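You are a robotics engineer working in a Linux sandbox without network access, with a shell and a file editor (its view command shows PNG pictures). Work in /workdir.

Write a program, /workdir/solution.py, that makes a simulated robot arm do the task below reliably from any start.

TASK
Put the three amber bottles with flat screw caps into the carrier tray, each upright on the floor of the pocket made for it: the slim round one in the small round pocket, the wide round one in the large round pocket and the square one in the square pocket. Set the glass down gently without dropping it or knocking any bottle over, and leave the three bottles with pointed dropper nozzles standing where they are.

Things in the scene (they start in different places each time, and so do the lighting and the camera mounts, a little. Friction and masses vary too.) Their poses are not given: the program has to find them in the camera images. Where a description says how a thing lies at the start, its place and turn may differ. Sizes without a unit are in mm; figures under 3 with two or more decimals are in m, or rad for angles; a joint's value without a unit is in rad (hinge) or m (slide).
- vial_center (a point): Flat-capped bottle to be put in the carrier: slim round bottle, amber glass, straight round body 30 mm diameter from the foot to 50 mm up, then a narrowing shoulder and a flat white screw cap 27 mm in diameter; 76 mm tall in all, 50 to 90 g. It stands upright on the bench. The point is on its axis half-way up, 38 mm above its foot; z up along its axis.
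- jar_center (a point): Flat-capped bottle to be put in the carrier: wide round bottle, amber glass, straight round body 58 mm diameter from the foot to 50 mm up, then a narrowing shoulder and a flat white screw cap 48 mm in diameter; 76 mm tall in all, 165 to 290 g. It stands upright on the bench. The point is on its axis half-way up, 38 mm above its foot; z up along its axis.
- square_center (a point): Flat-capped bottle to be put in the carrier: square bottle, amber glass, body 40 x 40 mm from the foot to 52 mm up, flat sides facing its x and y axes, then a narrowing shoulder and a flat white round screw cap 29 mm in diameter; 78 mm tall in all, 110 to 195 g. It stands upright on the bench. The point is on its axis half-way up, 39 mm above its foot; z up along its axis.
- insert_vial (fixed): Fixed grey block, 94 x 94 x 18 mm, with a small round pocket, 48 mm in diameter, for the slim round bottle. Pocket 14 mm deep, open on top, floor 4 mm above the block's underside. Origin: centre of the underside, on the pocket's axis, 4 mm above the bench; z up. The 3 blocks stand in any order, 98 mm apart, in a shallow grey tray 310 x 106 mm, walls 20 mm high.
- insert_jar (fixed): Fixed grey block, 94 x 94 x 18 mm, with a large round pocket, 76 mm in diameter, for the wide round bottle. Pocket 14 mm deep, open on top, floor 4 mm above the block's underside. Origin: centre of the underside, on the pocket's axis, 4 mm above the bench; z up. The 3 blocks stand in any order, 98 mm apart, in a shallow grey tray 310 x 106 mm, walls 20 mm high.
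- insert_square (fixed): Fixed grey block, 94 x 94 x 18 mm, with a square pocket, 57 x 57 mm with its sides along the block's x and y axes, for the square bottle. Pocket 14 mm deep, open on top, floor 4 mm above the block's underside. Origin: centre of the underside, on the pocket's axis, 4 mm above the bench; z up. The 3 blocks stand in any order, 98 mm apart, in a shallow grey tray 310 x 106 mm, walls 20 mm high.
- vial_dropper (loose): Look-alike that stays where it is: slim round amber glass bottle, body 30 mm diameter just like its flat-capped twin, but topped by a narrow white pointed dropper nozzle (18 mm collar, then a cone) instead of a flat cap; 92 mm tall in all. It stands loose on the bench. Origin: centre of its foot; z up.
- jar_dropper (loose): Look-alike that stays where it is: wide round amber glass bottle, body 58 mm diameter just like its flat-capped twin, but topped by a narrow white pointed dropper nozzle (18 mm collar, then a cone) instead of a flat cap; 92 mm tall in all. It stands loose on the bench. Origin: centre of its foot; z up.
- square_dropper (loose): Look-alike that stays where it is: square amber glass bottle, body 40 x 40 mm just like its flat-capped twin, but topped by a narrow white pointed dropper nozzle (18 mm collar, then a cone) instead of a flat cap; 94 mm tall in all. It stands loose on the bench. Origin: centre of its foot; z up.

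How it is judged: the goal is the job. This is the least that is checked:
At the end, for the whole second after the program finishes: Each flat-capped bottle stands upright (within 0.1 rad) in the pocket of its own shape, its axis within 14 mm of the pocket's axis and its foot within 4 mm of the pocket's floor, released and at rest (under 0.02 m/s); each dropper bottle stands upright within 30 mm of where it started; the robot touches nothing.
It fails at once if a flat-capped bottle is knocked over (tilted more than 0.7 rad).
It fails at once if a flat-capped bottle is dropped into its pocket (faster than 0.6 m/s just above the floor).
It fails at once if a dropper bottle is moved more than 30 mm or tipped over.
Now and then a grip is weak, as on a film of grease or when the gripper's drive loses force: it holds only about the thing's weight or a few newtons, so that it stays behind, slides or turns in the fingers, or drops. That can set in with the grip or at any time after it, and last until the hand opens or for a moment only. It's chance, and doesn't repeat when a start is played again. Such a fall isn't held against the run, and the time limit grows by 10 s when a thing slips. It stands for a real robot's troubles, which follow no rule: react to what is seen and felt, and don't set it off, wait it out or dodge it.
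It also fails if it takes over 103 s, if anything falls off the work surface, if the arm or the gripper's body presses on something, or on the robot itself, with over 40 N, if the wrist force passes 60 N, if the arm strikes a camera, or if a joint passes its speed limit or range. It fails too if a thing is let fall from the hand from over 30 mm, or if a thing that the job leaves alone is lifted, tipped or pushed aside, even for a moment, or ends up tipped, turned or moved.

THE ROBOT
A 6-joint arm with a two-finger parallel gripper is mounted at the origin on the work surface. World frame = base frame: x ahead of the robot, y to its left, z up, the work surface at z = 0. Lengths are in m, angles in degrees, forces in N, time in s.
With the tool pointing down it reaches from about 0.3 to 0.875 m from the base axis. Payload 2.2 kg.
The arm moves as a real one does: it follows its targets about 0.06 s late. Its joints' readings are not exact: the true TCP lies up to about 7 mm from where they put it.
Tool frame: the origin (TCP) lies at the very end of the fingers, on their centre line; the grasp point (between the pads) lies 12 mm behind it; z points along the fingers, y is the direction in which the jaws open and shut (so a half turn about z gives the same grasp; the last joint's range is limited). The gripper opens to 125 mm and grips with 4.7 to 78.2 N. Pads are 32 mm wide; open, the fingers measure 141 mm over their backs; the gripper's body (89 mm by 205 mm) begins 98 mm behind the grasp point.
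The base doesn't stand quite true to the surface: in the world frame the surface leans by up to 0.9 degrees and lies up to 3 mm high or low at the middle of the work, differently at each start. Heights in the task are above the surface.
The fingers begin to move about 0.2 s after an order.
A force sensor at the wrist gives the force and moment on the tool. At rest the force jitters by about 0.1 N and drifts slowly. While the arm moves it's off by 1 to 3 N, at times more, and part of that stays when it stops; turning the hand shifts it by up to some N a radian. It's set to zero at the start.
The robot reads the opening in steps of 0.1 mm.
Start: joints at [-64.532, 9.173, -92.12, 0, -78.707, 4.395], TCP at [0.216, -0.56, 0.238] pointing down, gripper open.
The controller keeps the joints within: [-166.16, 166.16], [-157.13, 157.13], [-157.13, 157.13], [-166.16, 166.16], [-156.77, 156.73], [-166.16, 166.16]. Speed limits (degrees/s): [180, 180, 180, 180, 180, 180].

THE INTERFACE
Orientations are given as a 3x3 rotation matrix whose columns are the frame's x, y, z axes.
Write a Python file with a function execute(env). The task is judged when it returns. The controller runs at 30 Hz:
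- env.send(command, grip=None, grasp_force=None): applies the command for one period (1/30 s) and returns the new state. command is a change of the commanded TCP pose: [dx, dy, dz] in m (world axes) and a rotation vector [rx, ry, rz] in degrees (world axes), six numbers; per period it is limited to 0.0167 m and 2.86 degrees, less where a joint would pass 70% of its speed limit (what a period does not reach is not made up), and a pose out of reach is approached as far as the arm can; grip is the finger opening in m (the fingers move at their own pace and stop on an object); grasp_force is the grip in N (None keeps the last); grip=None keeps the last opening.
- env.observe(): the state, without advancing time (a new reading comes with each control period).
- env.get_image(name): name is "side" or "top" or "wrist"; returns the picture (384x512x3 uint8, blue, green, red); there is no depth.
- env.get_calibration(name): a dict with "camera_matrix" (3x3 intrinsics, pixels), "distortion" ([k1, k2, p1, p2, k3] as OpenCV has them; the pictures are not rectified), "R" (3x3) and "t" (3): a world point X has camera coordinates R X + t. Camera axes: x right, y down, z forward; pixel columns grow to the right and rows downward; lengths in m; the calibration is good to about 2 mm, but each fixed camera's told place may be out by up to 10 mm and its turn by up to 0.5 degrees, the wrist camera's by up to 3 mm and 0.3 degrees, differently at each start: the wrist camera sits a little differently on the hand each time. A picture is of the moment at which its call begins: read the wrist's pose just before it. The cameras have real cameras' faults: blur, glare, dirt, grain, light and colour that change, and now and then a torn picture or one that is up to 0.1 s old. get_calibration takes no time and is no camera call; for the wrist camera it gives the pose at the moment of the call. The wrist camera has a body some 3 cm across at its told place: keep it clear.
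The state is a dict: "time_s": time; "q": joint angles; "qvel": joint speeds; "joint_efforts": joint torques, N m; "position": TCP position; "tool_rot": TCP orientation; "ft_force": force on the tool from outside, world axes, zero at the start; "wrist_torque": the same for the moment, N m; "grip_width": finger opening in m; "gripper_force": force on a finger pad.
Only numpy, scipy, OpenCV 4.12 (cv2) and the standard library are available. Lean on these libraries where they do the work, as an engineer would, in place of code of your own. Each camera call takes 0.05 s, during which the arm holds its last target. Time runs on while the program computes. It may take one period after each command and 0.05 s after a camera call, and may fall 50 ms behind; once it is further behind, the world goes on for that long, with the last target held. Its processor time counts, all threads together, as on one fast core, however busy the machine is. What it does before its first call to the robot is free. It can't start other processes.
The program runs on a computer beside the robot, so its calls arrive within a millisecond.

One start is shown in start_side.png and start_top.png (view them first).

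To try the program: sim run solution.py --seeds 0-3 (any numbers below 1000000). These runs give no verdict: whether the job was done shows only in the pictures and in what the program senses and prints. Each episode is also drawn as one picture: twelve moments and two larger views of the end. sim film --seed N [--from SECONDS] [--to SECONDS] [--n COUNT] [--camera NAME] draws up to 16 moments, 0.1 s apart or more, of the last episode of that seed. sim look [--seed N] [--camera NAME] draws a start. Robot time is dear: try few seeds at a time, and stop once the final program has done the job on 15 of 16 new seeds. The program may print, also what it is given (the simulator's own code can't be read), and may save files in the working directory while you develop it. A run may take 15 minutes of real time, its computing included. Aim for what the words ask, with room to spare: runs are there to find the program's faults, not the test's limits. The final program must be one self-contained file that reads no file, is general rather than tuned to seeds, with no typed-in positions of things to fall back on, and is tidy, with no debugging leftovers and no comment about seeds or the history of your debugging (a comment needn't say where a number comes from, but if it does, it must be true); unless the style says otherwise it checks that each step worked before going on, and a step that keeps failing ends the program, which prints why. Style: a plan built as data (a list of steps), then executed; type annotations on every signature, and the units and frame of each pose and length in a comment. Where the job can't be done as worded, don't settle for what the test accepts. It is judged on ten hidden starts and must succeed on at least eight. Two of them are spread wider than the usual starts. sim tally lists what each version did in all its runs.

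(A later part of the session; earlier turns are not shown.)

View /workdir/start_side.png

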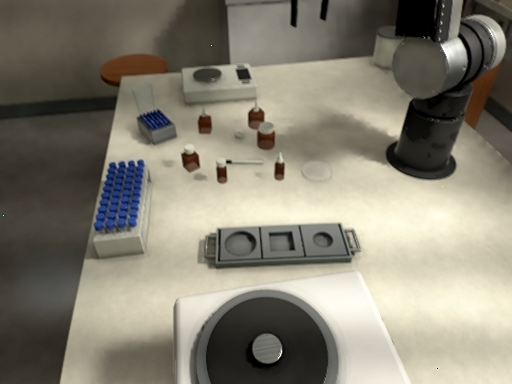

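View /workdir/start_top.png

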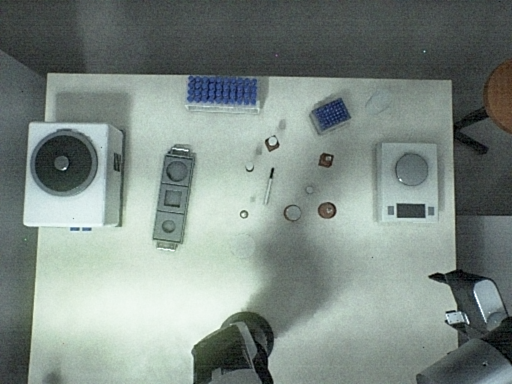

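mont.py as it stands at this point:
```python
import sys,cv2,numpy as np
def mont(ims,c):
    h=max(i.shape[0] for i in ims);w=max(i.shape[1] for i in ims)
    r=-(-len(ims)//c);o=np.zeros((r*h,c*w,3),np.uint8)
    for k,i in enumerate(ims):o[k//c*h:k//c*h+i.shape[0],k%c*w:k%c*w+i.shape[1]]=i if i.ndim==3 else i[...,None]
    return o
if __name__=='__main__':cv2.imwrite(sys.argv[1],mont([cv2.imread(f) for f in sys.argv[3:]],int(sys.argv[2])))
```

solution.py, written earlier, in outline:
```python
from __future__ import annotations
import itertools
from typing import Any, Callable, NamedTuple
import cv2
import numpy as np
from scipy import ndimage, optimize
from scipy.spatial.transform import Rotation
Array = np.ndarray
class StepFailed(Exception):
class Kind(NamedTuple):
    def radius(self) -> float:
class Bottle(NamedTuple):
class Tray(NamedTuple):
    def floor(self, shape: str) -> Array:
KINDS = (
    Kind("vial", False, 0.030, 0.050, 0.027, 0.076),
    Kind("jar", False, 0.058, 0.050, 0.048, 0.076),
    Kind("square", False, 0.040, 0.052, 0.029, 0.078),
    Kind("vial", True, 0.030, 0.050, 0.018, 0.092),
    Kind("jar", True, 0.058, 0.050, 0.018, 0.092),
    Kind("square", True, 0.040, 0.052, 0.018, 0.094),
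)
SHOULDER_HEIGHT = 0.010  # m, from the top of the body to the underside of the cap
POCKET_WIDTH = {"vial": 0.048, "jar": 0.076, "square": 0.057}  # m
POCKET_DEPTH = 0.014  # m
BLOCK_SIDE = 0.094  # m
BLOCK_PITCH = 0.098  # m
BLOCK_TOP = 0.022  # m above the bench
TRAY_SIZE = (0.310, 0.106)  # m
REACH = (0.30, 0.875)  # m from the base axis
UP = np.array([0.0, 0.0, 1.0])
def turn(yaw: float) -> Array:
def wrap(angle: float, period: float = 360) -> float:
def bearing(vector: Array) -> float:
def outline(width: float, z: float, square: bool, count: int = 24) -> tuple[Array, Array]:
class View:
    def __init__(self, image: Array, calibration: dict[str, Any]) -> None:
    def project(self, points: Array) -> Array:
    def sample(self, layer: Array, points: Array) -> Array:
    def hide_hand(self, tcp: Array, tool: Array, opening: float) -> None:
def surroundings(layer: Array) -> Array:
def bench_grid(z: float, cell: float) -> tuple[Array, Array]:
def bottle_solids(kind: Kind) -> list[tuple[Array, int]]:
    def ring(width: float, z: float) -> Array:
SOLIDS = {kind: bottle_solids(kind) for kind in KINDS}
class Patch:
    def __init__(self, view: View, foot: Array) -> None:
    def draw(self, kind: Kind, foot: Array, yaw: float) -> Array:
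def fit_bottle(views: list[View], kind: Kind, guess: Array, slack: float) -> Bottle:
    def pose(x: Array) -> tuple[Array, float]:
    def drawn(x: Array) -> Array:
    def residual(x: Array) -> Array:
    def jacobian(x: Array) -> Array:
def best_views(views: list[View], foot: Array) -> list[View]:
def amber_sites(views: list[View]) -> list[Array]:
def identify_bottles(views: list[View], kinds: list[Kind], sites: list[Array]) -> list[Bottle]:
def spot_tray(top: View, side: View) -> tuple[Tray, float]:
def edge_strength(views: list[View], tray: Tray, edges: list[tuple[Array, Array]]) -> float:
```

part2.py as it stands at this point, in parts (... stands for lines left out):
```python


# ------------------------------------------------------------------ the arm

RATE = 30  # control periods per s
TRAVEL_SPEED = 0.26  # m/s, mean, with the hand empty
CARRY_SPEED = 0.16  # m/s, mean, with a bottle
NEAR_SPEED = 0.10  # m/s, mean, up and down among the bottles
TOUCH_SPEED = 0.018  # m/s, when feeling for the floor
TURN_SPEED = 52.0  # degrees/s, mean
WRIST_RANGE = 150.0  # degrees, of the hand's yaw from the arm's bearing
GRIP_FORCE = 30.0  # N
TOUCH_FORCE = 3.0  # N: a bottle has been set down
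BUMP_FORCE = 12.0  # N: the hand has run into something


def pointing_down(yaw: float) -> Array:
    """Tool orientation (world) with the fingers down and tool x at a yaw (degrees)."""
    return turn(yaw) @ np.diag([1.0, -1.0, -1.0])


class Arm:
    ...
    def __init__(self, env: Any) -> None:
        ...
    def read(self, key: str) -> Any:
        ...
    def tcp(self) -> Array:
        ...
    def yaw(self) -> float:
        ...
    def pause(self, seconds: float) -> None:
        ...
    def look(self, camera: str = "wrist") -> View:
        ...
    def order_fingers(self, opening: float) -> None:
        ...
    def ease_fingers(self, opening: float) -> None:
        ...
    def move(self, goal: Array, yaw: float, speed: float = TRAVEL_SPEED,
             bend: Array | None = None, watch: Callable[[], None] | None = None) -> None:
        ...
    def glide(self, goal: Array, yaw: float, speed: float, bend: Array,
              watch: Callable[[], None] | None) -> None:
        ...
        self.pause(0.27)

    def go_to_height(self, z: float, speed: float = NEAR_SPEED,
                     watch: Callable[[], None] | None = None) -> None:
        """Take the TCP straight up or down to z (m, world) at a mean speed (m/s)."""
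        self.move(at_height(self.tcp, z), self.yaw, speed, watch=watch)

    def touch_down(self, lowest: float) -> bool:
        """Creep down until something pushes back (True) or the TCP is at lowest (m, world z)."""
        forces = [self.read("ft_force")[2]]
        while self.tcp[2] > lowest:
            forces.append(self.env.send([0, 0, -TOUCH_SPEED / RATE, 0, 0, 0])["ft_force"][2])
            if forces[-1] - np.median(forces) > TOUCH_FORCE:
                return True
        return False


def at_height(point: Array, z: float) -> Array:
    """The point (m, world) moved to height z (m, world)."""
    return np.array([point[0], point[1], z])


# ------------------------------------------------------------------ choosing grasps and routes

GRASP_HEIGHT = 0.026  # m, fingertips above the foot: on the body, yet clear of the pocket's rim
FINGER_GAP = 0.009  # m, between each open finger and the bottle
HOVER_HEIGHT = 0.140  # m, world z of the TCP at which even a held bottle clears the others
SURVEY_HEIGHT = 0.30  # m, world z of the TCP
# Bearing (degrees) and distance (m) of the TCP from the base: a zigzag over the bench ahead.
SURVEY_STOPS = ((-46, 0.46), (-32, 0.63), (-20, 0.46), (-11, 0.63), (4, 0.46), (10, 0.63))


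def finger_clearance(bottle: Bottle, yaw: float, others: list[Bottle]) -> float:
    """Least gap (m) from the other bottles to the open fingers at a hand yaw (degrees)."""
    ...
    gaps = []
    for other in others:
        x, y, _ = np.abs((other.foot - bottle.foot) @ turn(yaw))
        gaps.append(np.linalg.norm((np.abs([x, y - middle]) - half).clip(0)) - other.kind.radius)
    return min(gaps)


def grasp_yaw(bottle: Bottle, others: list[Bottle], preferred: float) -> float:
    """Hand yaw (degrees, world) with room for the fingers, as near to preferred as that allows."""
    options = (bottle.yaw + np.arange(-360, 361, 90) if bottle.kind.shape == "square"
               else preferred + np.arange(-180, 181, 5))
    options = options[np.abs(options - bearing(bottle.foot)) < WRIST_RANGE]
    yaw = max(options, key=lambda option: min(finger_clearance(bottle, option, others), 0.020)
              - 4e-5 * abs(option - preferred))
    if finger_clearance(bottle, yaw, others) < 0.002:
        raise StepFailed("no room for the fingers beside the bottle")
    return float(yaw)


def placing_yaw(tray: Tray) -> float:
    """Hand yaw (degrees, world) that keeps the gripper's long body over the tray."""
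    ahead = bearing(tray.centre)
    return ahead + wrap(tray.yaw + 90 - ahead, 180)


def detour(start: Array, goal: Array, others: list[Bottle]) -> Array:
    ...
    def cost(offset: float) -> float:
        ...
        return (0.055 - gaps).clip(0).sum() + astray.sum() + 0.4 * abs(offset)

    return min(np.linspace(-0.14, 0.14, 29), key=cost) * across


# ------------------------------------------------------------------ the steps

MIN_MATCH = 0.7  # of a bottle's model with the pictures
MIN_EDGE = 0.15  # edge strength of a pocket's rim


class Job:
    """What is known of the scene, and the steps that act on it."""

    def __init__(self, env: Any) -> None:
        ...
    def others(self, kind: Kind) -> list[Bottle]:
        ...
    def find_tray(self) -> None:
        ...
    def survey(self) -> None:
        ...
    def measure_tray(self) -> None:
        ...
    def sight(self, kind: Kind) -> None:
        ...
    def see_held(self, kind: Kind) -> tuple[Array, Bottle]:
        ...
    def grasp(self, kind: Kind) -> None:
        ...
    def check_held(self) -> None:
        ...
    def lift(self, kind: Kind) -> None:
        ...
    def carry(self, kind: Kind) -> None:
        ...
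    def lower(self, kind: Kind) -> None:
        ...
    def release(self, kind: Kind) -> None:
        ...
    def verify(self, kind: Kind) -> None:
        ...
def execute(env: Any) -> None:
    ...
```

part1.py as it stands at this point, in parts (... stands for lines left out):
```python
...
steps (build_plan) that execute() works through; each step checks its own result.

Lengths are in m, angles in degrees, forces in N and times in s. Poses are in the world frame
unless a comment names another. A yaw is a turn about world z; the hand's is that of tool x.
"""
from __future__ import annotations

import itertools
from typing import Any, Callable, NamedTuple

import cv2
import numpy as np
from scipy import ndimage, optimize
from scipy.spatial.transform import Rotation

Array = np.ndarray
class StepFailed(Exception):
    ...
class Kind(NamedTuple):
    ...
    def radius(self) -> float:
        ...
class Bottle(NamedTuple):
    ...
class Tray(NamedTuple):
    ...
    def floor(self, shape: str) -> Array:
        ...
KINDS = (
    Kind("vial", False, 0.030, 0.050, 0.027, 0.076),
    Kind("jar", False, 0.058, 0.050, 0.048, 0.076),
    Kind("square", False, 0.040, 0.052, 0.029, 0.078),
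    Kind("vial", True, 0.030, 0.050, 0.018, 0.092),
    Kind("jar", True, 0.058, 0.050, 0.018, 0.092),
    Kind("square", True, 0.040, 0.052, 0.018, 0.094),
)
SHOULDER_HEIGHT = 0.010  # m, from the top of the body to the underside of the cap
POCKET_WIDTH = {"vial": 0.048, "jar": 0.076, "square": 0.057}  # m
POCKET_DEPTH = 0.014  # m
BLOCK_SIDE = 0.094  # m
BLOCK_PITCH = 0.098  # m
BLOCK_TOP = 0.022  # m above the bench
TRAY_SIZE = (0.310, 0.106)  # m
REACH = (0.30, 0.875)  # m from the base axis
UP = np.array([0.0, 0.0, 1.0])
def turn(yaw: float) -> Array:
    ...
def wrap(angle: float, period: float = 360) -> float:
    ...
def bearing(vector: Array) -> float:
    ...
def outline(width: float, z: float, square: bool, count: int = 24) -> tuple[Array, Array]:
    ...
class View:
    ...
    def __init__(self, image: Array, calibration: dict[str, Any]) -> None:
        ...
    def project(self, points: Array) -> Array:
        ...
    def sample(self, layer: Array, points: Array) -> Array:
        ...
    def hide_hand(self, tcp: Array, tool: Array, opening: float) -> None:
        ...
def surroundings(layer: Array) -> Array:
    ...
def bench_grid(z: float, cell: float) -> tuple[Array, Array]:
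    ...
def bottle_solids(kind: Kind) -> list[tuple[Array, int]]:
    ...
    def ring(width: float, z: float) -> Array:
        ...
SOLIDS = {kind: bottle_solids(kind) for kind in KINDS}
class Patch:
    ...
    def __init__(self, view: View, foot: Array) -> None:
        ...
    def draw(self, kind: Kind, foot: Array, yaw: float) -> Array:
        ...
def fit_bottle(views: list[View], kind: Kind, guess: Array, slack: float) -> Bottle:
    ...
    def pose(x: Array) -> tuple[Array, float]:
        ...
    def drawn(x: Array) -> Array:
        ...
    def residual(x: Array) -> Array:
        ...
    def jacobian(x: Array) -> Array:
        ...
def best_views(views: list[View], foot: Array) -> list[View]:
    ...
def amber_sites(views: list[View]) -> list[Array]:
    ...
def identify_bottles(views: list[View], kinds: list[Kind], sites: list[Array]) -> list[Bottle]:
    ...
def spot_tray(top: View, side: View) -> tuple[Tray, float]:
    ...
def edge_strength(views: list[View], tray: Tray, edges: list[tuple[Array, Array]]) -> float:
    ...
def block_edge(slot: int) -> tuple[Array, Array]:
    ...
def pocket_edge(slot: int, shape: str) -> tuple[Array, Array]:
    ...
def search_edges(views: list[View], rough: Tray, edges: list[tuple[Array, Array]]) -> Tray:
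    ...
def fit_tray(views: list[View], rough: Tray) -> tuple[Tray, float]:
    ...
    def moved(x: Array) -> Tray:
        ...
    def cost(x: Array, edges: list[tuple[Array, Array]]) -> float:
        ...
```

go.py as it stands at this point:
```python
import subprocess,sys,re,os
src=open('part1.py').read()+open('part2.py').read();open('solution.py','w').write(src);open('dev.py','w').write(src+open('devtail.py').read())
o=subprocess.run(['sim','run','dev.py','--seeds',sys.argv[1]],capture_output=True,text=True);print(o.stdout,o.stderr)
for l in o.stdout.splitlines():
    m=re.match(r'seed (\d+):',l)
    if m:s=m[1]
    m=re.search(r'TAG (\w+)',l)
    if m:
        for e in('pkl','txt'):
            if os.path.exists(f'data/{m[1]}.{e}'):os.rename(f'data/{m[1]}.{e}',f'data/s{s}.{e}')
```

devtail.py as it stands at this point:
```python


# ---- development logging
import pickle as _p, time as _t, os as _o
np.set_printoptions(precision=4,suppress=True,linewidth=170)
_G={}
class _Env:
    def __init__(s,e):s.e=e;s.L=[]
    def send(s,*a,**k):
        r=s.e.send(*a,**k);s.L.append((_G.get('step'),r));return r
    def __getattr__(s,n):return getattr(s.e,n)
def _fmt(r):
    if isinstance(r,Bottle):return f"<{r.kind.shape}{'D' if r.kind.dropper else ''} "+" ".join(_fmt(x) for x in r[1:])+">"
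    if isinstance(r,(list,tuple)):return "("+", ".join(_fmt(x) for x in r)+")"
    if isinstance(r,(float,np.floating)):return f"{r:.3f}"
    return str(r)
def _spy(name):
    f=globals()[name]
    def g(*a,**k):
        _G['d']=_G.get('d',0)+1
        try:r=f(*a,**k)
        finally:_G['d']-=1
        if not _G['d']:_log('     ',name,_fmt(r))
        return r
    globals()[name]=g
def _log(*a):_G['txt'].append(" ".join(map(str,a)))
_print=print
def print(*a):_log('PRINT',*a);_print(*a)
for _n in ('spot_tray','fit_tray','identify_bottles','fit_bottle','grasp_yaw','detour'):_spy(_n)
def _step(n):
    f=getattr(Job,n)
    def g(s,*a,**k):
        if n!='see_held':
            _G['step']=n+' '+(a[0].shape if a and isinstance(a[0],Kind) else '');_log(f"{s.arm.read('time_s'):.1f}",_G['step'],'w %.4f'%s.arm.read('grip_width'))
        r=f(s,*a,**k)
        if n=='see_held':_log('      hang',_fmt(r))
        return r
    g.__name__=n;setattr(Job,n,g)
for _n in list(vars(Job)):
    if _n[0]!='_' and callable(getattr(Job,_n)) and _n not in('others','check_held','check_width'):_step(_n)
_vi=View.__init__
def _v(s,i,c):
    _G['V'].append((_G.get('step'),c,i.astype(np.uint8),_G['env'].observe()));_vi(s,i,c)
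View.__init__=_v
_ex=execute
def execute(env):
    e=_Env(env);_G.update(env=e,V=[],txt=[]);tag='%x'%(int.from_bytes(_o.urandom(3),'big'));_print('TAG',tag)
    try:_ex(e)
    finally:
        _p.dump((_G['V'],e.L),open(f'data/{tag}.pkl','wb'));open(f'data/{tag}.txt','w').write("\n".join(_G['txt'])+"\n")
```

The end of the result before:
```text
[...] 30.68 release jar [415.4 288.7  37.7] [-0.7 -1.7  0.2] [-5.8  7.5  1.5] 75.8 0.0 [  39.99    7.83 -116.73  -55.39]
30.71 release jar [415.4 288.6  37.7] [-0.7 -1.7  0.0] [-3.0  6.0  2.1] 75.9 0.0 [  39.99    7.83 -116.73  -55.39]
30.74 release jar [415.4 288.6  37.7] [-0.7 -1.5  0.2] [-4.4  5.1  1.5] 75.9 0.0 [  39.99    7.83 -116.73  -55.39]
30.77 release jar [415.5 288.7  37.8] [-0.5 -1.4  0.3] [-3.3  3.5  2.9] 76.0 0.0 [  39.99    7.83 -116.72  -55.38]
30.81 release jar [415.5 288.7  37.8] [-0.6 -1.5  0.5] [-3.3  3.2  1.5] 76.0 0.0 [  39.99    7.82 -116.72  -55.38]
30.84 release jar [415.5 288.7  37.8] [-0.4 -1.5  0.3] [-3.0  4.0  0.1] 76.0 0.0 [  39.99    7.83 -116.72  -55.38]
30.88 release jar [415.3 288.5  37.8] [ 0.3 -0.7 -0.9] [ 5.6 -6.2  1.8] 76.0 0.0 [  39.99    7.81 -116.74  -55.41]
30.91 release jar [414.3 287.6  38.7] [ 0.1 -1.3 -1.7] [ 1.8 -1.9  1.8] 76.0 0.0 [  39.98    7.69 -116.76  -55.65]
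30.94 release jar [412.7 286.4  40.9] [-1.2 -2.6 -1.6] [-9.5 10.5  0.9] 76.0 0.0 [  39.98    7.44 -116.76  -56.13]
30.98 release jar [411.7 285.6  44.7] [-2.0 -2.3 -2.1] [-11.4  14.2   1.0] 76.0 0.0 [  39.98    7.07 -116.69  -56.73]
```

```bash
cd /workdir; python3 - <<'E'
s=open('part2.py').read()
def rep(a,b):
    global s
    assert a in s,a
    s=s.replace(a,b)
def between(a,b,new):
    global s
    i=s.index(a);j=s.index(b,i) if b else len(s);s=s[:i]+new+s[j:]
between("TRAVEL_SPEED =","WRIST_RANGE",'''TRAVEL_SPEED = 0.36  # m/s, with the hand empty
CARRY_SPEED = 0.22  # m/s, with a bottle
NEAR_SPEED = 0.13  # m/s, up and down among the bottles
TOUCH_SPEED = 0.016  # m/s, when feeling for the floor
TURN_SPEED = 75.0  # degrees/s
RAMP_TIME = 0.55  # s, to speed up or slow down without making the arm ring
''')
between("    def move(","    def touch_down",'''    def glide(self, goal: Array, yaw: float, speed: float = TRAVEL_SPEED,
              bend: Array = STRAIGHT, watch: Watch = None) -> None:
        """Sweep the TCP to goal (m, world) and the hand to yaw (degrees) at up to speed (m/s).

        bend (m, world) shifts the middle of the path; watch is called every period.
        """
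        shift, spin = goal - self.tcp, yaw - self.yaw
        lean = Rotation.from_matrix(pointing_down(self.yaw) @ self.read("tool_rot").T)
        length = np.hypot(np.linalg.norm(shift), 3 * np.linalg.norm(bend))
        cruise = np.ones(1 + int(RATE * max(length / speed, abs(spin) / TURN_SPEED)))
        pace = np.convolve(cruise, np.hanning(round(RATE * RAMP_TIME) + 2))
        share = np.cumsum(pace)[:, None] / pace.sum()
        places = share * shift + 4 * share * (1 - share) * bend
        turns = (Rotation.from_rotvec(share * spin * UP, degrees=True)
                 * Rotation.from_rotvec(share * lean.as_rotvec()))
        commands = np.hstack([np.diff(places, axis=0),
                              (turns[1:] * turns[:-1].inv()).as_rotvec(degrees=True)])
        calm = np.array(self.read("ft_force"))
        for command in commands:
            if np.linalg.norm(self.env.send(command)["ft_force"] - calm) > BUMP_FORCE:
                raise StepFailed("the hand ran into something")
            if watch:
                watch()
        self.pause(0.17)

    def move(self, goal: Array, yaw: float, watch: Watch = None) -> None:
        """Go slowly and exactly to goal (m, world) and yaw (degrees)."""
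        for tolerance in (0.002, 0.003, 0.004):
            self.glide(goal, yaw, NEAR_SPEED, watch=watch)
            if np.linalg.norm(goal - self.tcp) < tolerance and abs(yaw - self.yaw) < 1:
                return
        raise StepFailed(f"the hand does not get to {np.round(goal, 3)}")

    def rise_to(self, z: float, watch: Watch = None) -> None:
        """Take the TCP straight up to z (m, world) unless it is that high already."""
        if self.tcp[2] < z - 0.003:
            self.glide(at_height(self.tcp, z), self.yaw, NEAR_SPEED, watch=watch)

    def look_from(self, stops: list[tuple[Array, float]]) -> list[View]:
        """A wrist view from each TCP position (m, world) and hand yaw (degrees)."""
        views = []
        for goal, yaw in stops:
            self.glide(goal, yaw)
            self.pause(0.1)  # a picture may be this old
            views.append(self.look())
        return views

''')
rep('''BUMP_FORCE = 12.0  # N: the hand has run into something
''','''BUMP_FORCE = 15.0  # N: the hand has run into something
STRAIGHT = np.zeros(3)  # m, world: no bend in a path

Watch = Callable[[], None] | None
''')
between("def grasp_yaw","def placing_yaw",'''def finger_clutter(bottle: Bottle, yaws: Array, views: list[View]) -> Array:
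    """For each hand yaw (degrees), 0 to 1: how far the fingers' places are from plain bench."""
    fingers = np.array([  # m, from the bottle's foot along tool x, tool y and world z
        [x, side * (bottle.kind.width / 2 + FINGER_GAP + y), GRASP_HEIGHT]
        for x in np.linspace(-0.02, 0.02, 7) for y in (0.002, 0.008, 0.014) for side in (-1, 1)])
    points = bottle.foot + np.array([fingers @ turn(yaw).T for yaw in yaws])
    contrast = [view.sample(ndimage.morphological_gradient(view.light, (7, 7)) + 1 - view.valid,
                            points) for view in best_views(views, bottle.foot)]
    return (4 * (np.min(contrast, axis=0) / 0.15 - 0.4).clip(0, 1).mean(axis=1)).clip(0, 1)


def grasp_yaw(bottle: Bottle, others: list[Bottle], views: list[View], preferred: float) -> float:
    """Hand yaw (degrees, world) with room for the fingers, as near to preferred as that allows."""
    yaws = (bottle.yaw + np.arange(-360, 361, 90) if bottle.kind.shape == "square"
            else preferred + np.arange(-180, 181, 5))
    yaws = yaws[np.abs(yaws - bearing(bottle.foot)) < WRIST_RANGE]
    room = np.array([finger_clearance(bottle, yaw, others) for yaw in yaws])
    merit = (room.clip(max=0.020) - 0.010 * finger_clutter(bottle, yaws, views)
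             - 3e-5 * np.abs(yaws - preferred))
    if room.max() < MIN_ROOM:
        raise StepFailed("no room for the fingers beside the bottle")
    return float(yaws[np.where(room >= MIN_ROOM, merit, -np.inf).argmax()])


''')
rep("HOVER_HEIGHT = 0.140","MIN_ROOM = 0.003  # m, between an open finger and another bottle\nHOVER_HEIGHT = 0.140")
between("MIN_MATCH =",None,'''MIN_MATCH = 0.75  # of a bottle's model with the pictures
MIN_EDGE = 0.15  # edge strength of a pocket's rim
MIN_CONTRAST = 0.08  # of the tray with the bench, in log brightness
MAX_SHIFT = 0.005  # m, of a bottle in the fingers before it counts as slipping


class Job:
    """What is known of the scene, and the steps that act on it."""

    def __init__(self, env: Any) -> None:
        self.arm = Arm(env)
        self.tray: Tray | None = None
        self.overview: list[View] = []
        self.bottles: dict[Kind, Bottle] = {}  # where each last stood
        self.seated: set[Kind] = set()
        self.gripping = False
        self.hang = np.zeros(3)  # m, tool frame: the held bottle's foot, as the camera has it
        self.jaw_centre = 0.0  # m, tool y: where the camera sees a bottle that the jaws centre

    def others(self, kind: Kind) -> list[Bottle]:
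        return [bottle for bottle in self.bottles.values() if bottle.kind != kind]

    def note(self, bottle: Bottle) -> None:
        """Remember where a bottle stands, and whether that is on the floor of its pocket."""
        self.bottles[bottle.kind] = bottle
        error = bottle.foot - self.tray.floor(bottle.kind.shape)
        if np.linalg.norm(error[:2]) < 0.010 and abs(error[2]) < POCKET_DEPTH / 2:
            self.seated.add(bottle.kind)

    def check_held(self) -> None:
        if self.arm.read("grip_width") < 0.012:
            self.gripping = False
            raise StepFailed("the bottle slipped out of the fingers")

    def see_held(self, kind: Kind) -> Bottle:
        """Find the bottle in the fingers, also if it has slid down, and update self.hang."""
        tcp, tool, views = self.arm.tcp, self.arm.read("tool_rot"), [self.arm.look()]
        seen = fit_bottle(views, kind, tcp + tool @ self.hang, 0.008)
        if seen.match < 0.93:
            slid = [fit_bottle(views, kind, tcp + tool @ self.hang - slide * UP, 0.008)
                    for slide in (0.015, 0.035)]
            seen = max([seen, *slid], key=lambda fit: fit.match)
        self.check_held()
        if seen.match < MIN_MATCH:
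            raise StepFailed("no upright bottle is seen in the fingers")
        self.hang = (seen.foot - tcp) @ tool
        return seen

    def set_down(self, floor: Array, yaw: float, margin: float) -> float:
        """Lower the held bottle onto floor (m, world), creeping for the last margin (m).

        The hand is at yaw (degrees). Returns how far (m) above the floor the bottle stopped.
        """
        level = floor - pointing_down(yaw) @ self.hang
        if self.arm.tcp[2] > level[2] + margin:
            self.arm.move(level + margin * UP, yaw, self.check_held)
        self.arm.touch_down(floor[2] + GRASP_HEIGHT - 0.008)
        return self.arm.tcp[2] - level[2]

    def find_tray(self) -> None:
        self.tray, contrast = spot_tray(self.arm.look("top"), self.arm.look("side"))
        if contrast < MIN_CONTRAST:
            raise StepFailed("the fixed cameras show no tray")

    def survey(self) -> None:
        self.arm.order_fingers(LOOKING_OPENING)
        self.overview = self.arm.look_from(
            [(turn(yaw) @ [distance, 0, SURVEY_HEIGHT], yaw) for yaw, distance in SURVEY_STOPS])
        found = identify_bottles(self.overview, list(KINDS), amber_sites(self.overview))
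        self.bottles = {bottle.kind: bottle for bottle in found if bottle.match > MIN_MATCH}
        if len(self.bottles) < len(KINDS):
            raise StepFailed(f"only {len(self.bottles)} of the {len(KINDS)} bottles are recognised")

    def measure_tray(self) -> None:
        yaw = placing_yaw(self.tray)
        stops = [at_height(self.tray.centre + turn(yaw) @ [-0.04, side, 0], HOVER_HEIGHT + 0.01)
                 for side in (-0.07, 0.07)]
        stops.sort(key=lambda stop: np.linalg.norm(stop - self.arm.tcp))
        tray, strength = fit_tray(self.arm.look_from([(stop, yaw) for stop in stops]), self.tray)
        if strength < MIN_EDGE:
            raise StepFailed("the pockets are not recognised")
        self.tray = tray

    def sight(self, kind: Kind) -> None:
        """Measure a bottle from two near places, with the hand already turned for the grasp."""
        bottle = self.bottles[kind]
        yaw = grasp_yaw(bottle, self.others(kind), self.overview, placing_yaw(self.tray))
        above = at_height(bottle.foot, HOVER_HEIGHT - 0.01)
        side = np.copysign(0.08, (self.arm.tcp - above) @ turn(yaw)[:, 1])
        self.arm.order_fingers(kind.width + 2 * FINGER_GAP)
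        views = self.arm.look_from([(above + turn(yaw) @ [-0.02, side, 0], yaw), (above, yaw)])
        seen = fit_bottle(views, kind, bottle.foot, 0.008)
        twin = next(other for other in KINDS if other.shape == kind.shape and other != kind)
        if seen.match < max(MIN_MATCH, fit_bottle(views, twin, bottle.foot, 0.008).match):
            raise StepFailed("the bottle is not where it was seen")
        self.bottles[kind] = seen

    def grasp(self, kind: Kind) -> None:
        bottle, yaw = self.bottles[kind], self.arm.yaw
        if kind.shape == "square":
            yaw += wrap(bottle.yaw - yaw, 90)
        self.hang = np.array([0, self.jaw_centre, GRASP_HEIGHT])
        goal = bottle.foot - pointing_down(yaw) @ self.hang
        if np.linalg.norm((goal - self.arm.tcp)[:2]) > 0.005:
            self.arm.move(at_height(goal, self.arm.tcp[2]), yaw)
        self.arm.move(goal, yaw)
        self.arm.ease_fingers(kind.width - 0.008)
        self.arm.order_fingers(0.0)
        if abs(self.arm.read("grip_width") - kind.width) > 0.004:
            raise StepFailed("the fingers did not close on the bottle's body")
        self.see_held(kind)
        self.gripping, self.jaw_centre = True, self.hang[1]

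    def lift(self, kind: Kind) -> None:
        """Lift a little, then fully, and see each time that the bottle has come along."""
        gripped = self.hang
        for z in (self.arm.tcp[2] + 0.014, HOVER_HEIGHT):
            self.arm.rise_to(z, self.check_held)
            self.see_held(kind)
            if np.linalg.norm(self.hang - gripped) > MAX_SHIFT:
                raise StepFailed("the bottle slid in the fingers")

    def carry(self, kind: Kind) -> None:
        yaw = placing_yaw(self.tray)
        goal = at_height(self.tray.floor(kind.shape) - pointing_down(yaw) @ self.hang, HOVER_HEIGHT)
        bend = detour(self.arm.tcp, goal, self.others(kind))
        self.arm.glide(goal, yaw, CARRY_SPEED, bend, self.check_held)

    def lower(self, kind: Kind) -> None:
        held, yaw = self.see_held(kind), self.arm.yaw
        if kind.shape == "square" and self.arm.read("grip_width") < kind.width - 0.004:
            yaw += wrap(self.tray.yaw - held.yaw, 90)  # it has slid and hangs by its round cap
        if self.set_down(self.tray.floor(kind.shape), yaw, POCKET_DEPTH + 0.008) > 0.009:
            raise StepFailed("the bottle met the pocket's rim")

    def release(self, kind: Kind) -> None:
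        self.arm.ease_fingers(kind.width + 2 * FINGER_GAP)
        if self.arm.read("grip_width") < kind.width + FINGER_GAP:
            raise StepFailed("the fingers did not open")
        self.gripping = False
        self.arm.rise_to(HOVER_HEIGHT)

    def verify(self, kind: Kind) -> None:
        seen = fit_bottle([self.arm.look()], kind, self.tray.floor(kind.shape), 0.002)
        if seen.match > MIN_MATCH:
            self.note(seen)
        if kind not in self.seated:
            raise StepFailed("the bottle is not seen standing in its pocket")

    def free_hand(self, kind: Kind) -> None:
        """Stand a bottle that is still held back where it came from, open and rise."""
        self.arm.pause(0.3)
        if self.gripping:
            self.check_held()
            home, yaw = self.bottles[kind].foot, self.arm.yaw
            if np.linalg.norm((home - self.arm.tcp)[:2]) > 0.015:
                goal = at_height(home, HOVER_HEIGHT + self.hang[2] - GRASP_HEIGHT)
                self.arm.rise_to(goal[2], self.check_held)
                yaw = self.picking_yaw
                bend = detour(self.arm.tcp, goal, self.others(kind))
                self.arm.glide(goal, yaw, CARRY_SPEED, bend, self.check_held)
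            self.set_down(home, yaw, 0.010)
        self.release(kind)

    def find_again(self, kind: Kind) -> None:
        """Look round the hand for a bottle that is not where it should be."""
        self.arm.order_fingers(LOOKING_OPENING)
        centre, yaw = at_height(self.arm.tcp, 0.22), self.arm.yaw
        views = self.arm.look_from([(centre + turn(yaw) @ [x, y, 0], yaw)
                                    for x, y in ((-0.06, -0.07), (-0.06, 0.07), (0, 0))])
        sites = [site for site in amber_sites(views) if all(
            np.linalg.norm((site - other.foot)[:2]) > 0.022 for other in self.others(kind))]
        found = identify_bottles(views, [kind], sites)
        if not found or found[0].match < MIN_MATCH:
            raise StepFailed("the bottle is not seen standing anywhere near")
        self.overview += views
        self.note(found[0])


# ------------------------------------------------------------------ the plan

MAX_TRIES = 4  # of any one step


class Step(NamedTuple):
    action: Callable[..., None]  # a method of Job
    kind: Kind | None = None  # the bottle it is about

    def run(self, job: Job) -> None:
        if self.kind is None:
            self.action(job)
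        elif self.kind not in job.seated:
            self.action(job, self.kind)

    def __str__(self) -> str:
        return self.action.__name__ + (f" ({self.kind.shape})" if self.kind else "")


def transfer_steps(kind: Kind) -> list[Step]:
    return [Step(action, kind) for action in (
        Job.sight, Job.grasp, Job.lift, Job.carry, Job.lower, Job.release, Job.verify)]


def build_plan() -> list[Step]:
    """The square bottle, which can be gripped in only two ways, goes last, when it has most room."""
    vial, jar, square = (kind for kind in KINDS if not kind.dropper)
    return [Step(Job.find_tray), Step(Job.survey), Step(Job.measure_tray),
            *transfer_steps(jar), *transfer_steps(vial), *transfer_steps(square)]


def mend_plan(failed: Step, rest: list[Step]) -> list[Step]:
    """What is left to do after a step has failed: look again, or start over with that bottle."""
    if failed.kind is None:
        return [failed, *rest]
    return [Step(Job.free_hand, failed.kind), Step(Job.find_again, failed.kind),
            *transfer_steps(failed.kind), *(step for step in rest if step.kind != failed.kind)]


def execute(env: Any) -> None:
    cv2.setNumThreads(1)
    job, plan, failures = Job(env), build_plan(), Counter()
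    while plan:
        step = plan.pop(0)
        try:
            step.run(job)
        except StepFailed as reason:
            print(f"{step} failed: {reason}")
            failures[step] += 1
            if failures[step] == MAX_TRIES:
                print(f"Stopping: {step} has failed {MAX_TRIES} times.")
                return
            plan = mend_plan(step, plan)
    print("All three bottles were seen standing in their pockets.")
''')
rep('''        self.gripping, self.jaw_centre = True, self.hang[1]''','''        self.gripping, self.jaw_centre, self.picking_yaw = True, self.hang[1], yaw''')
rep('''        self.jaw_centre = 0.0''','''        self.picking_yaw = 0.0  # degrees, world: the hand's yaw at the last grasp
        self.jaw_centre = 0.0''')
rep("SURVEY_HEIGHT =","LOOKING_OPENING = 0.004  # m: close together, the fingers hide least\nSURVEY_HEIGHT =")
between("    def touch_down","def at_height",'''    def touch_down(self, lowest: float) -> None:
        """Creep down until something pushes back or the TCP is at lowest (m, world z)."""
        forces = [self.read("ft_force")[2]]
        while self.tcp[2] > lowest and forces[-1] - np.median(forces) < TOUCH_FORCE:
            forces.append(self.env.send([0, 0, -TOUCH_SPEED / RATE, 0, 0, 0])["ft_force"][2])


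''')
rep("TOUCH_FORCE = 3.0","TOUCH_FORCE = 2.5")
open('part2.py','w').write(s)
s=open('part1.py').read()
rep("import itertools\n","import itertools\nfrom collections import Counter\n")
open('part1.py','w').write(s)
s=open('devtail.py').read()
rep("if n=='see_held':_log('      hang',_fmt(r))","if n=='see_held':_log('      hang',s.hang)\n        if n=='set_down':_log('      stopped %.4f'%r)\n        if n=='verify':_log('      err',s.bottles[a[0]].foot-s.tray.floor(a[0].shape),'%.1f'%wrap(s.bottles[a[0]].yaw-s.tray.yaw,90))")
rep("'check_width'","'note'")
open('devtail.py','w').write(s)
E
time python3 go.py 0-3; cat data/s0.txt; grep -hE "stopped|err|PRINT|ident|tray \(" data/s[123].txt
```

```text
seed 0: ran (68.56 s, 4.64 s of it while the program computed)
  peaks (forces smoothed over 0.04 s; joint_speed as a share of its limit): {'wrist_N': 10.28, 'joint_speed': 0.41}
  printed:
    TAG cc6ea4
    All three bottles were seen standing in their pockets.
seed 1: ran (71.28 s, 5.59 s of it while the program computed)
  peaks (forces smoothed over 0.04 s; joint_speed as a share of its limit): {'wrist_N': 12.64, 'joint_speed': 0.39}
  printed:
    TAG 8d681c
    All three bottles were seen standing in their pockets.
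seed 2: ran (70.53 s, 5.12 s of it while the program computed)
  peaks (forces smoothed over 0.04 s; joint_speed as a share of its limit): {'wrist_N': 14.65, 'joint_speed': 0.34}
  printed:
    TAG fc5ed2
    All three bottles were seen standing in their pockets.
seed 3: ran (65.41 s, 4.66 s of it while the program computed)
  peaks (forces smoothed over 0.04 s; joint_speed as a share of its limit): {'wrist_N': 8.12, 'joint_speed': 0.32}
  printed:
    TAG 2740d3
    All three bottles were seen standing in their pockets.
seed 0 drawn, picture: /workdir/pics/film_10_0.png
seed 1 drawn, picture: /workdir/pics/film_10_1.png
seed 2 drawn, picture: /workdir/pics/film_10_2.png
seed 3 drawn, picture: /workdir/pics/film_10_3.png
4 run
 
0.0 find_tray  w 0.1250
      spot_tray (([0.532 0.296 0.022], 3, ()), 0.322)
0.6 survey  w 0.1250
      identify_bottles (<jarD [ 0.7266 -0.3783 -0.0038] 0.000 0.977>, <squareD [0.6474 0.0402 0.0001] -41.855 0.955>, <square [ 0.5752 -0.076   0.0037] 46.338 0.939>, <jar [ 0.4678 -0.0931  0.0071] 0.000 0.938>, <vialD [ 0.6458 -0.1326  0.0022] 0.000 0.929>, <vial [ 0.5896 -0.2624  0.0015] 0.000 0.937>)
12.4 measure_tray  w 0.0040
      fit_tray (([0.5143 0.3019 0.0223], 7.410, (jar, vial, square)), 0.832)
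16.4 sight jar w 0.0040
      grasp_yaw 97.410
      fit_bottle <jar [ 0.4697 -0.0944  0.0031] 0.000 0.974>
      fit_bottle <jarD [ 0.4695 -0.0947 -0.0145] 0.000 0.545>
19.7 grasp jar w 0.0760
      fit_bottle <jar [ 0.4712 -0.0941  0.0013] 0.000 0.989>
      hang [0.0004 0.002  0.0278]
22.3 lift jar w 0.0571
      fit_bottle <jar [ 0.4712 -0.0942  0.0153] 0.000 0.991>
      hang [0.0003 0.0019 0.0282]
      fit_bottle <jar [ 0.471  -0.094   0.1116] 0.000 0.990>
      hang [0.0003 0.002  0.0279]
24.9 carry jar w 0.0571
      detour [-0. -0.  0.]
27.3 lower jar w 0.0571
      fit_bottle <jar [0.4164 0.2893 0.1123] 0.000 0.977>
      hang [0.001  0.0017 0.0276]
27.5 set_down  w 0.0571
      stopped 0.0043
30.0 release jar w 0.0571
32.3 verify jar w 0.0760
      fit_bottle <jar [0.4174 0.2894 0.01  ] 0.000 0.968>
      err [0.0002 0.0001 0.0017] -7.4
32.4 sight vial w 0.0760
      grasp_yaw 97.410
      fit_bottle <vial [ 0.5905 -0.2625  0.0013] 0.000 0.976>
      fit_bottle <vialD [ 0.5907 -0.2624 -0.0124] 0.000 0.875>
36.3 grasp vial w 0.0480
      fit_bottle <vial [ 0.5904 -0.2633  0.0013] 0.000 0.979>
      hang [-0.0007  0.0019  0.0258]
38.9 lift vial w 0.0292
      fit_bottle <vial [ 0.5905 -0.2634  0.0157] 0.000 0.981>
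      hang [-0.0007  0.0019  0.0258]
      fit_bottle <vial [ 0.5901 -0.263   0.1151] 0.000 0.980>
      hang [-0.0005  0.0018  0.0246]
41.5 carry vial w 0.0292
      detour [-0.0793 -0.0106  0.    ]
45.0 lower vial w 0.0292
      fit_bottle <vial [0.5138 0.3021 0.1149] 0.000 0.947>
      hang [0.0001 0.0019 0.0253]
45.2 set_down  w 0.0292
      stopped 0.0064
47.6 release vial w 0.0292
49.9 verify vial w 0.0480
      fit_bottle <vial [0.5144 0.3015 0.0087] 0.000 0.950>
      err [ 0.     -0.0004  0.0004] -7.4
50.0 sight square w 0.0480
      grasp_yaw 136.338
      fit_bottle <square [ 0.5774 -0.0771 -0.0007] 45.266 0.970>
      fit_bottle <squareD [ 0.5772 -0.0768 -0.0034] 46.093 0.838>
53.6 grasp square w 0.0580
      fit_bottle <square [ 0.5772 -0.0764  0.0003] 45.363 0.981>
      hang [0.0007 0.0024 0.025 ]
56.4 lift square w 0.0399
      fit_bottle <square [ 0.5774 -0.0766  0.0136] 45.736 0.980>
      hang [0.0003 0.0024 0.0261]
      fit_bottle <square [ 0.577  -0.0765  0.1148] 46.540 0.980>
      hang [0.0006 0.0025 0.0247]
59.3 carry square w 0.0399
      detour [-0.0299  0.0025  0.    ]
61.9 lower square w 0.0399
      fit_bottle <square [0.6091 0.3154 0.1168] 6.946 0.960>
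      hang [0.002  0.0007 0.0225]
62.2 set_down  w 0.0399
      stopped 0.0055
64.7 release square w 0.0399
67.0 verify square w 0.0580
      fit_bottle <square [0.6132 0.3152 0.0119] 5.942 0.966>
      err [0.0016 0.0007 0.0036] -1.5
PRINT All three bottles were seen standing in their pockets.
      spot_tray (([0.544 0.188 0.022], 0, ()), 0.376)
      identify_bottles (<jarD [ 0.4967 -0.112   0.0003] 0.000 0.965>, <square [ 0.4281 -0.3018  0.0029] 68.718 0.943>, <squareD [0.4472 0.0613 0.0058] 94.314 0.881>, <jar [ 0.6554 -0.2752  0.001 ] 0.000 0.950>, <vialD [ 0.5977 -0.1128  0.0002] 0.000 0.934>, <vial [ 0.6642 -0.0442  0.0014] 0.000 0.939>)
      fit_tray (([0.5365 0.1843 0.0167], 1.562, (square, jar, vial)), 0.843)
      stopped 0.0004
      err [0.0003 0.0016 0.0038] -1.6
      stopped -0.0001
      err [0.     0.0008 0.0011] -1.6
      stopped -0.0126
      err [-0.      0.0059  0.0031] 1.8
PRINT All three bottles were seen standing in their pockets.
      spot_tray (([0.412 0.276 0.022], -9, ()), 0.317)
      identify_bottles (<jarD [ 0.4096 -0.0219 -0.0015] 0.000 0.954>, <squareD [ 0.4379 -0.3102 -0.0044] 15.598 0.947>, <square [ 0.5597 -0.3635 -0.004 ] 17.331 0.933>, <jar [0.4971 0.0026 0.003 ] 0.000 0.953>, <vialD [ 0.5748  0.0045 -0.0013] 0.000 0.930>, <vial [ 0.5278 -0.2286 -0.0016] 0.000 0.934>)
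      fit_tray (([0.407  0.2855 0.0195], -9.542, (jar, square, vial)), 0.833)
      stopped 0.0020
      err [0.0013 0.0004 0.0016] 9.5
      stopped 0.0073
      err [ 0.0003 -0.0016  0.0003] 9.5
      stopped -0.0033
      err [0.001  0.0035 0.0024] 2.5
PRINT All three bottles were seen standing in their pockets.
      spot_tray (([0.404 0.248 0.022], -15, ()), 0.327)
      identify_bottles (<jarD [ 0.5863 -0.1133 -0.0034] 0.000 0.972>, <squareD [ 0.5939 -0.2159 -0.0042] 23.098 0.955>, <jar [ 0.4977 -0.0884  0.0007] 0.000 0.948>, <square [0.484  0.0641 0.0009] 64.015 0.940>, <vialD [ 0.4807 -0.2247 -0.0013] 0.000 0.936>, <vial [0.5335 0.1255 0.0027] 0.000 0.971>)
      fit_tray (([0.4285 0.2594 0.0165], -13.219, (square, vial, jar)), 0.854)
      stopped 0.0027
      err [0.0008 0.0022 0.004 ] 13.2
      stopped 0.0011
      err [0.0002 0.0013 0.0018] 13.2
      stopped -0.0026
      err [-0.0004  0.0037  0.0032] 1.6
PRINT All three bottles were seen standing in their pockets.

real	1m5.289s
user	0m0.037s
sys	0m0.018s
```

View /workdir/pics/film_10_1.png

```bash
cd /workdir; tail -24 data/s1.txt; grep -E "hang|stopped|lower|grasp " data/s2.txt; cat > t5.py <<'E'
import pickle,sys,cv2,numpy as np
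from solution import *
from mont import mont
ims=[]
for k in sys.argv[2:]:
    V,L=pickle.load(open(f'data/s{k}.pkl','rb'))
    for st,c,i,s in V:
        if st.startswith(sys.argv[1]):
            v=View(i,c);v.hide_hand(s['position'],s['tool_rot'],s['grip_width'])
            ims+=[cv2.resize(np.clip(x,0,255).astype(np.uint8)[130:310,185:365],None,fx=1.8,fy=1.8) for x in (v.colour*1.3,v.amber*255)]
cv2.imwrite('m1.png',mont(ims,6))
E
python3 t5.py lower 0 1 2 3
```

View /workdir/m1.png

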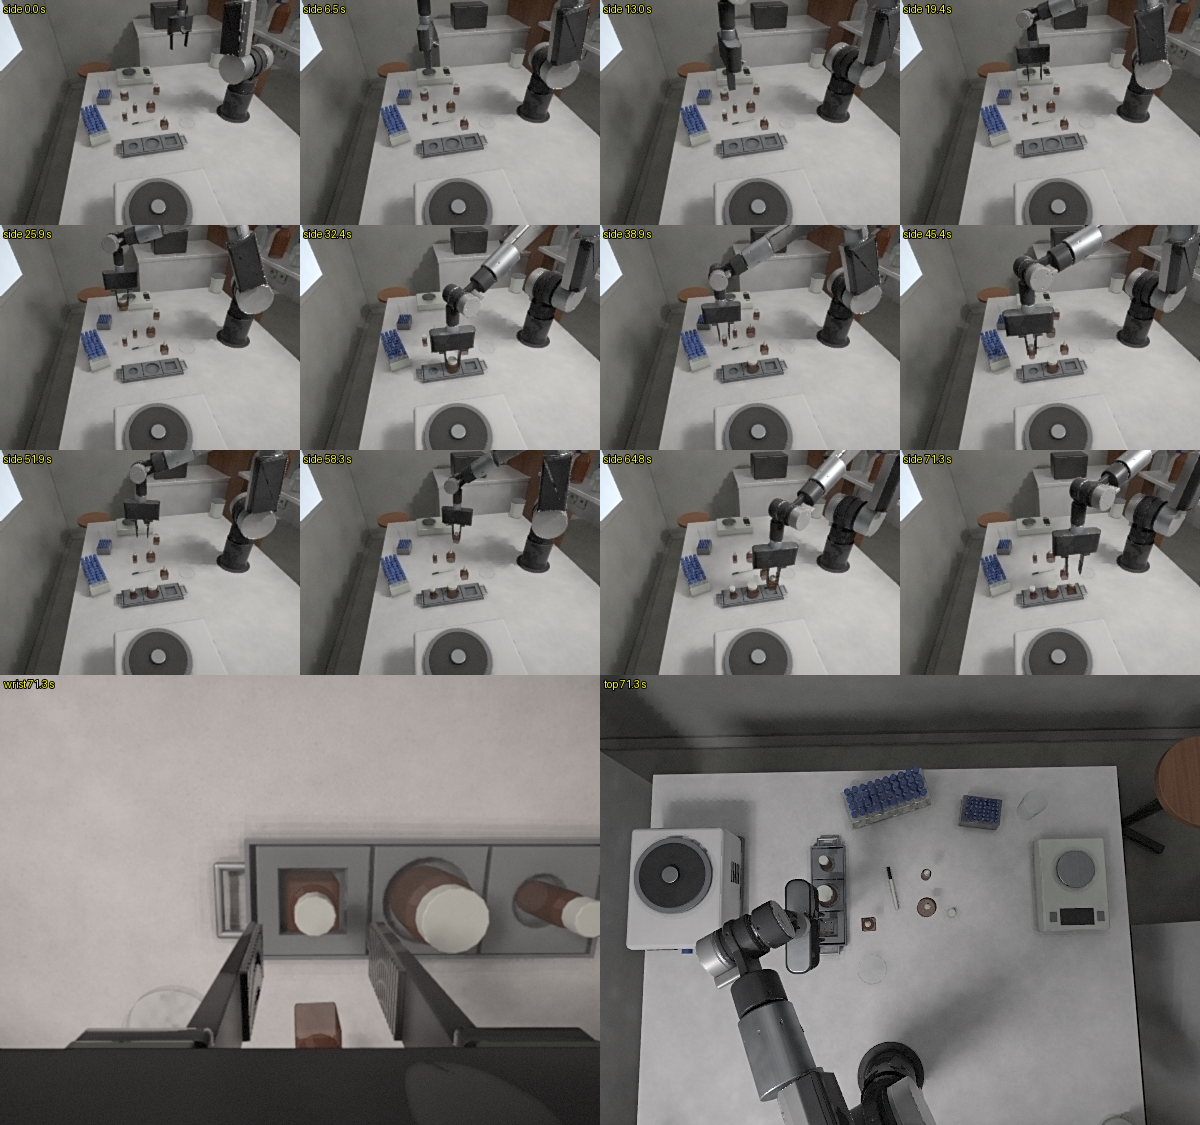

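```text
50.5 sight square w 0.0480
      grasp_yaw 68.718
      fit_bottle <square [ 0.4248 -0.3031 -0.0023] 67.629 0.966>
      fit_bottle <squareD [ 0.4252 -0.3028 -0.0059] -21.215 0.853>
54.6 grasp square w 0.0580
      fit_bottle <square [ 0.4255 -0.3067 -0.0112] 65.439 0.971>
      hang [-0.0026  0.0008  0.035 ]
57.4 lift square w 0.0400
      fit_bottle <square [ 0.4254 -0.3068  0.0028] 67.869 0.971>
      hang [-0.0026  0.0008  0.0354]
      fit_bottle <square [ 0.4253 -0.3071  0.103 ] 66.655 0.966>
      hang [-0.0033  0.0011  0.0365]
60.4 carry square w 0.0400
      detour [-0.08    0.0019  0.    ]
63.6 lower square w 0.0400
      fit_bottle <square [0.437  0.1804 0.099 ] 92.039 0.967>
      hang [-0.004   0.0002  0.0412]
63.9 set_down  w 0.0400
      stopped -0.0126
67.4 release square w 0.0400
69.7 verify square w 0.0580
      fit_bottle <square [0.4385 0.1875 0.0059] 93.375 0.937>
      err [-0.      0.0059  0.0031] 1.8
PRINT All three bottles were seen standing in their pockets.
19.4 grasp jar w 0.0760
      hang [0.     0.0017 0.0261]
      hang [-0.0001  0.0017  0.0266]
      hang [0.0005 0.0018 0.0276]
27.0 lower jar w 0.0571
      hang [0.0009 0.002  0.0282]
      stopped 0.0020
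36.2 grasp vial w 0.0480
      hang [0.0001 0.0018 0.0226]
      hang [0.0001 0.0018 0.0226]
      hang [0.0001 0.0018 0.0226]
44.5 lower vial w 0.0293
      hang [0.0009 0.0016 0.0219]
      stopped 0.0073
53.6 grasp square w 0.0580
      hang [-0.0017  0.0026  0.0278]
      hang [-0.0017  0.0026  0.0275]
      hang [-0.002   0.0025  0.0288]
63.3 lower square w 0.0399
      hang [-0.0013  0.002   0.0285]
      stopped -0.0033
```

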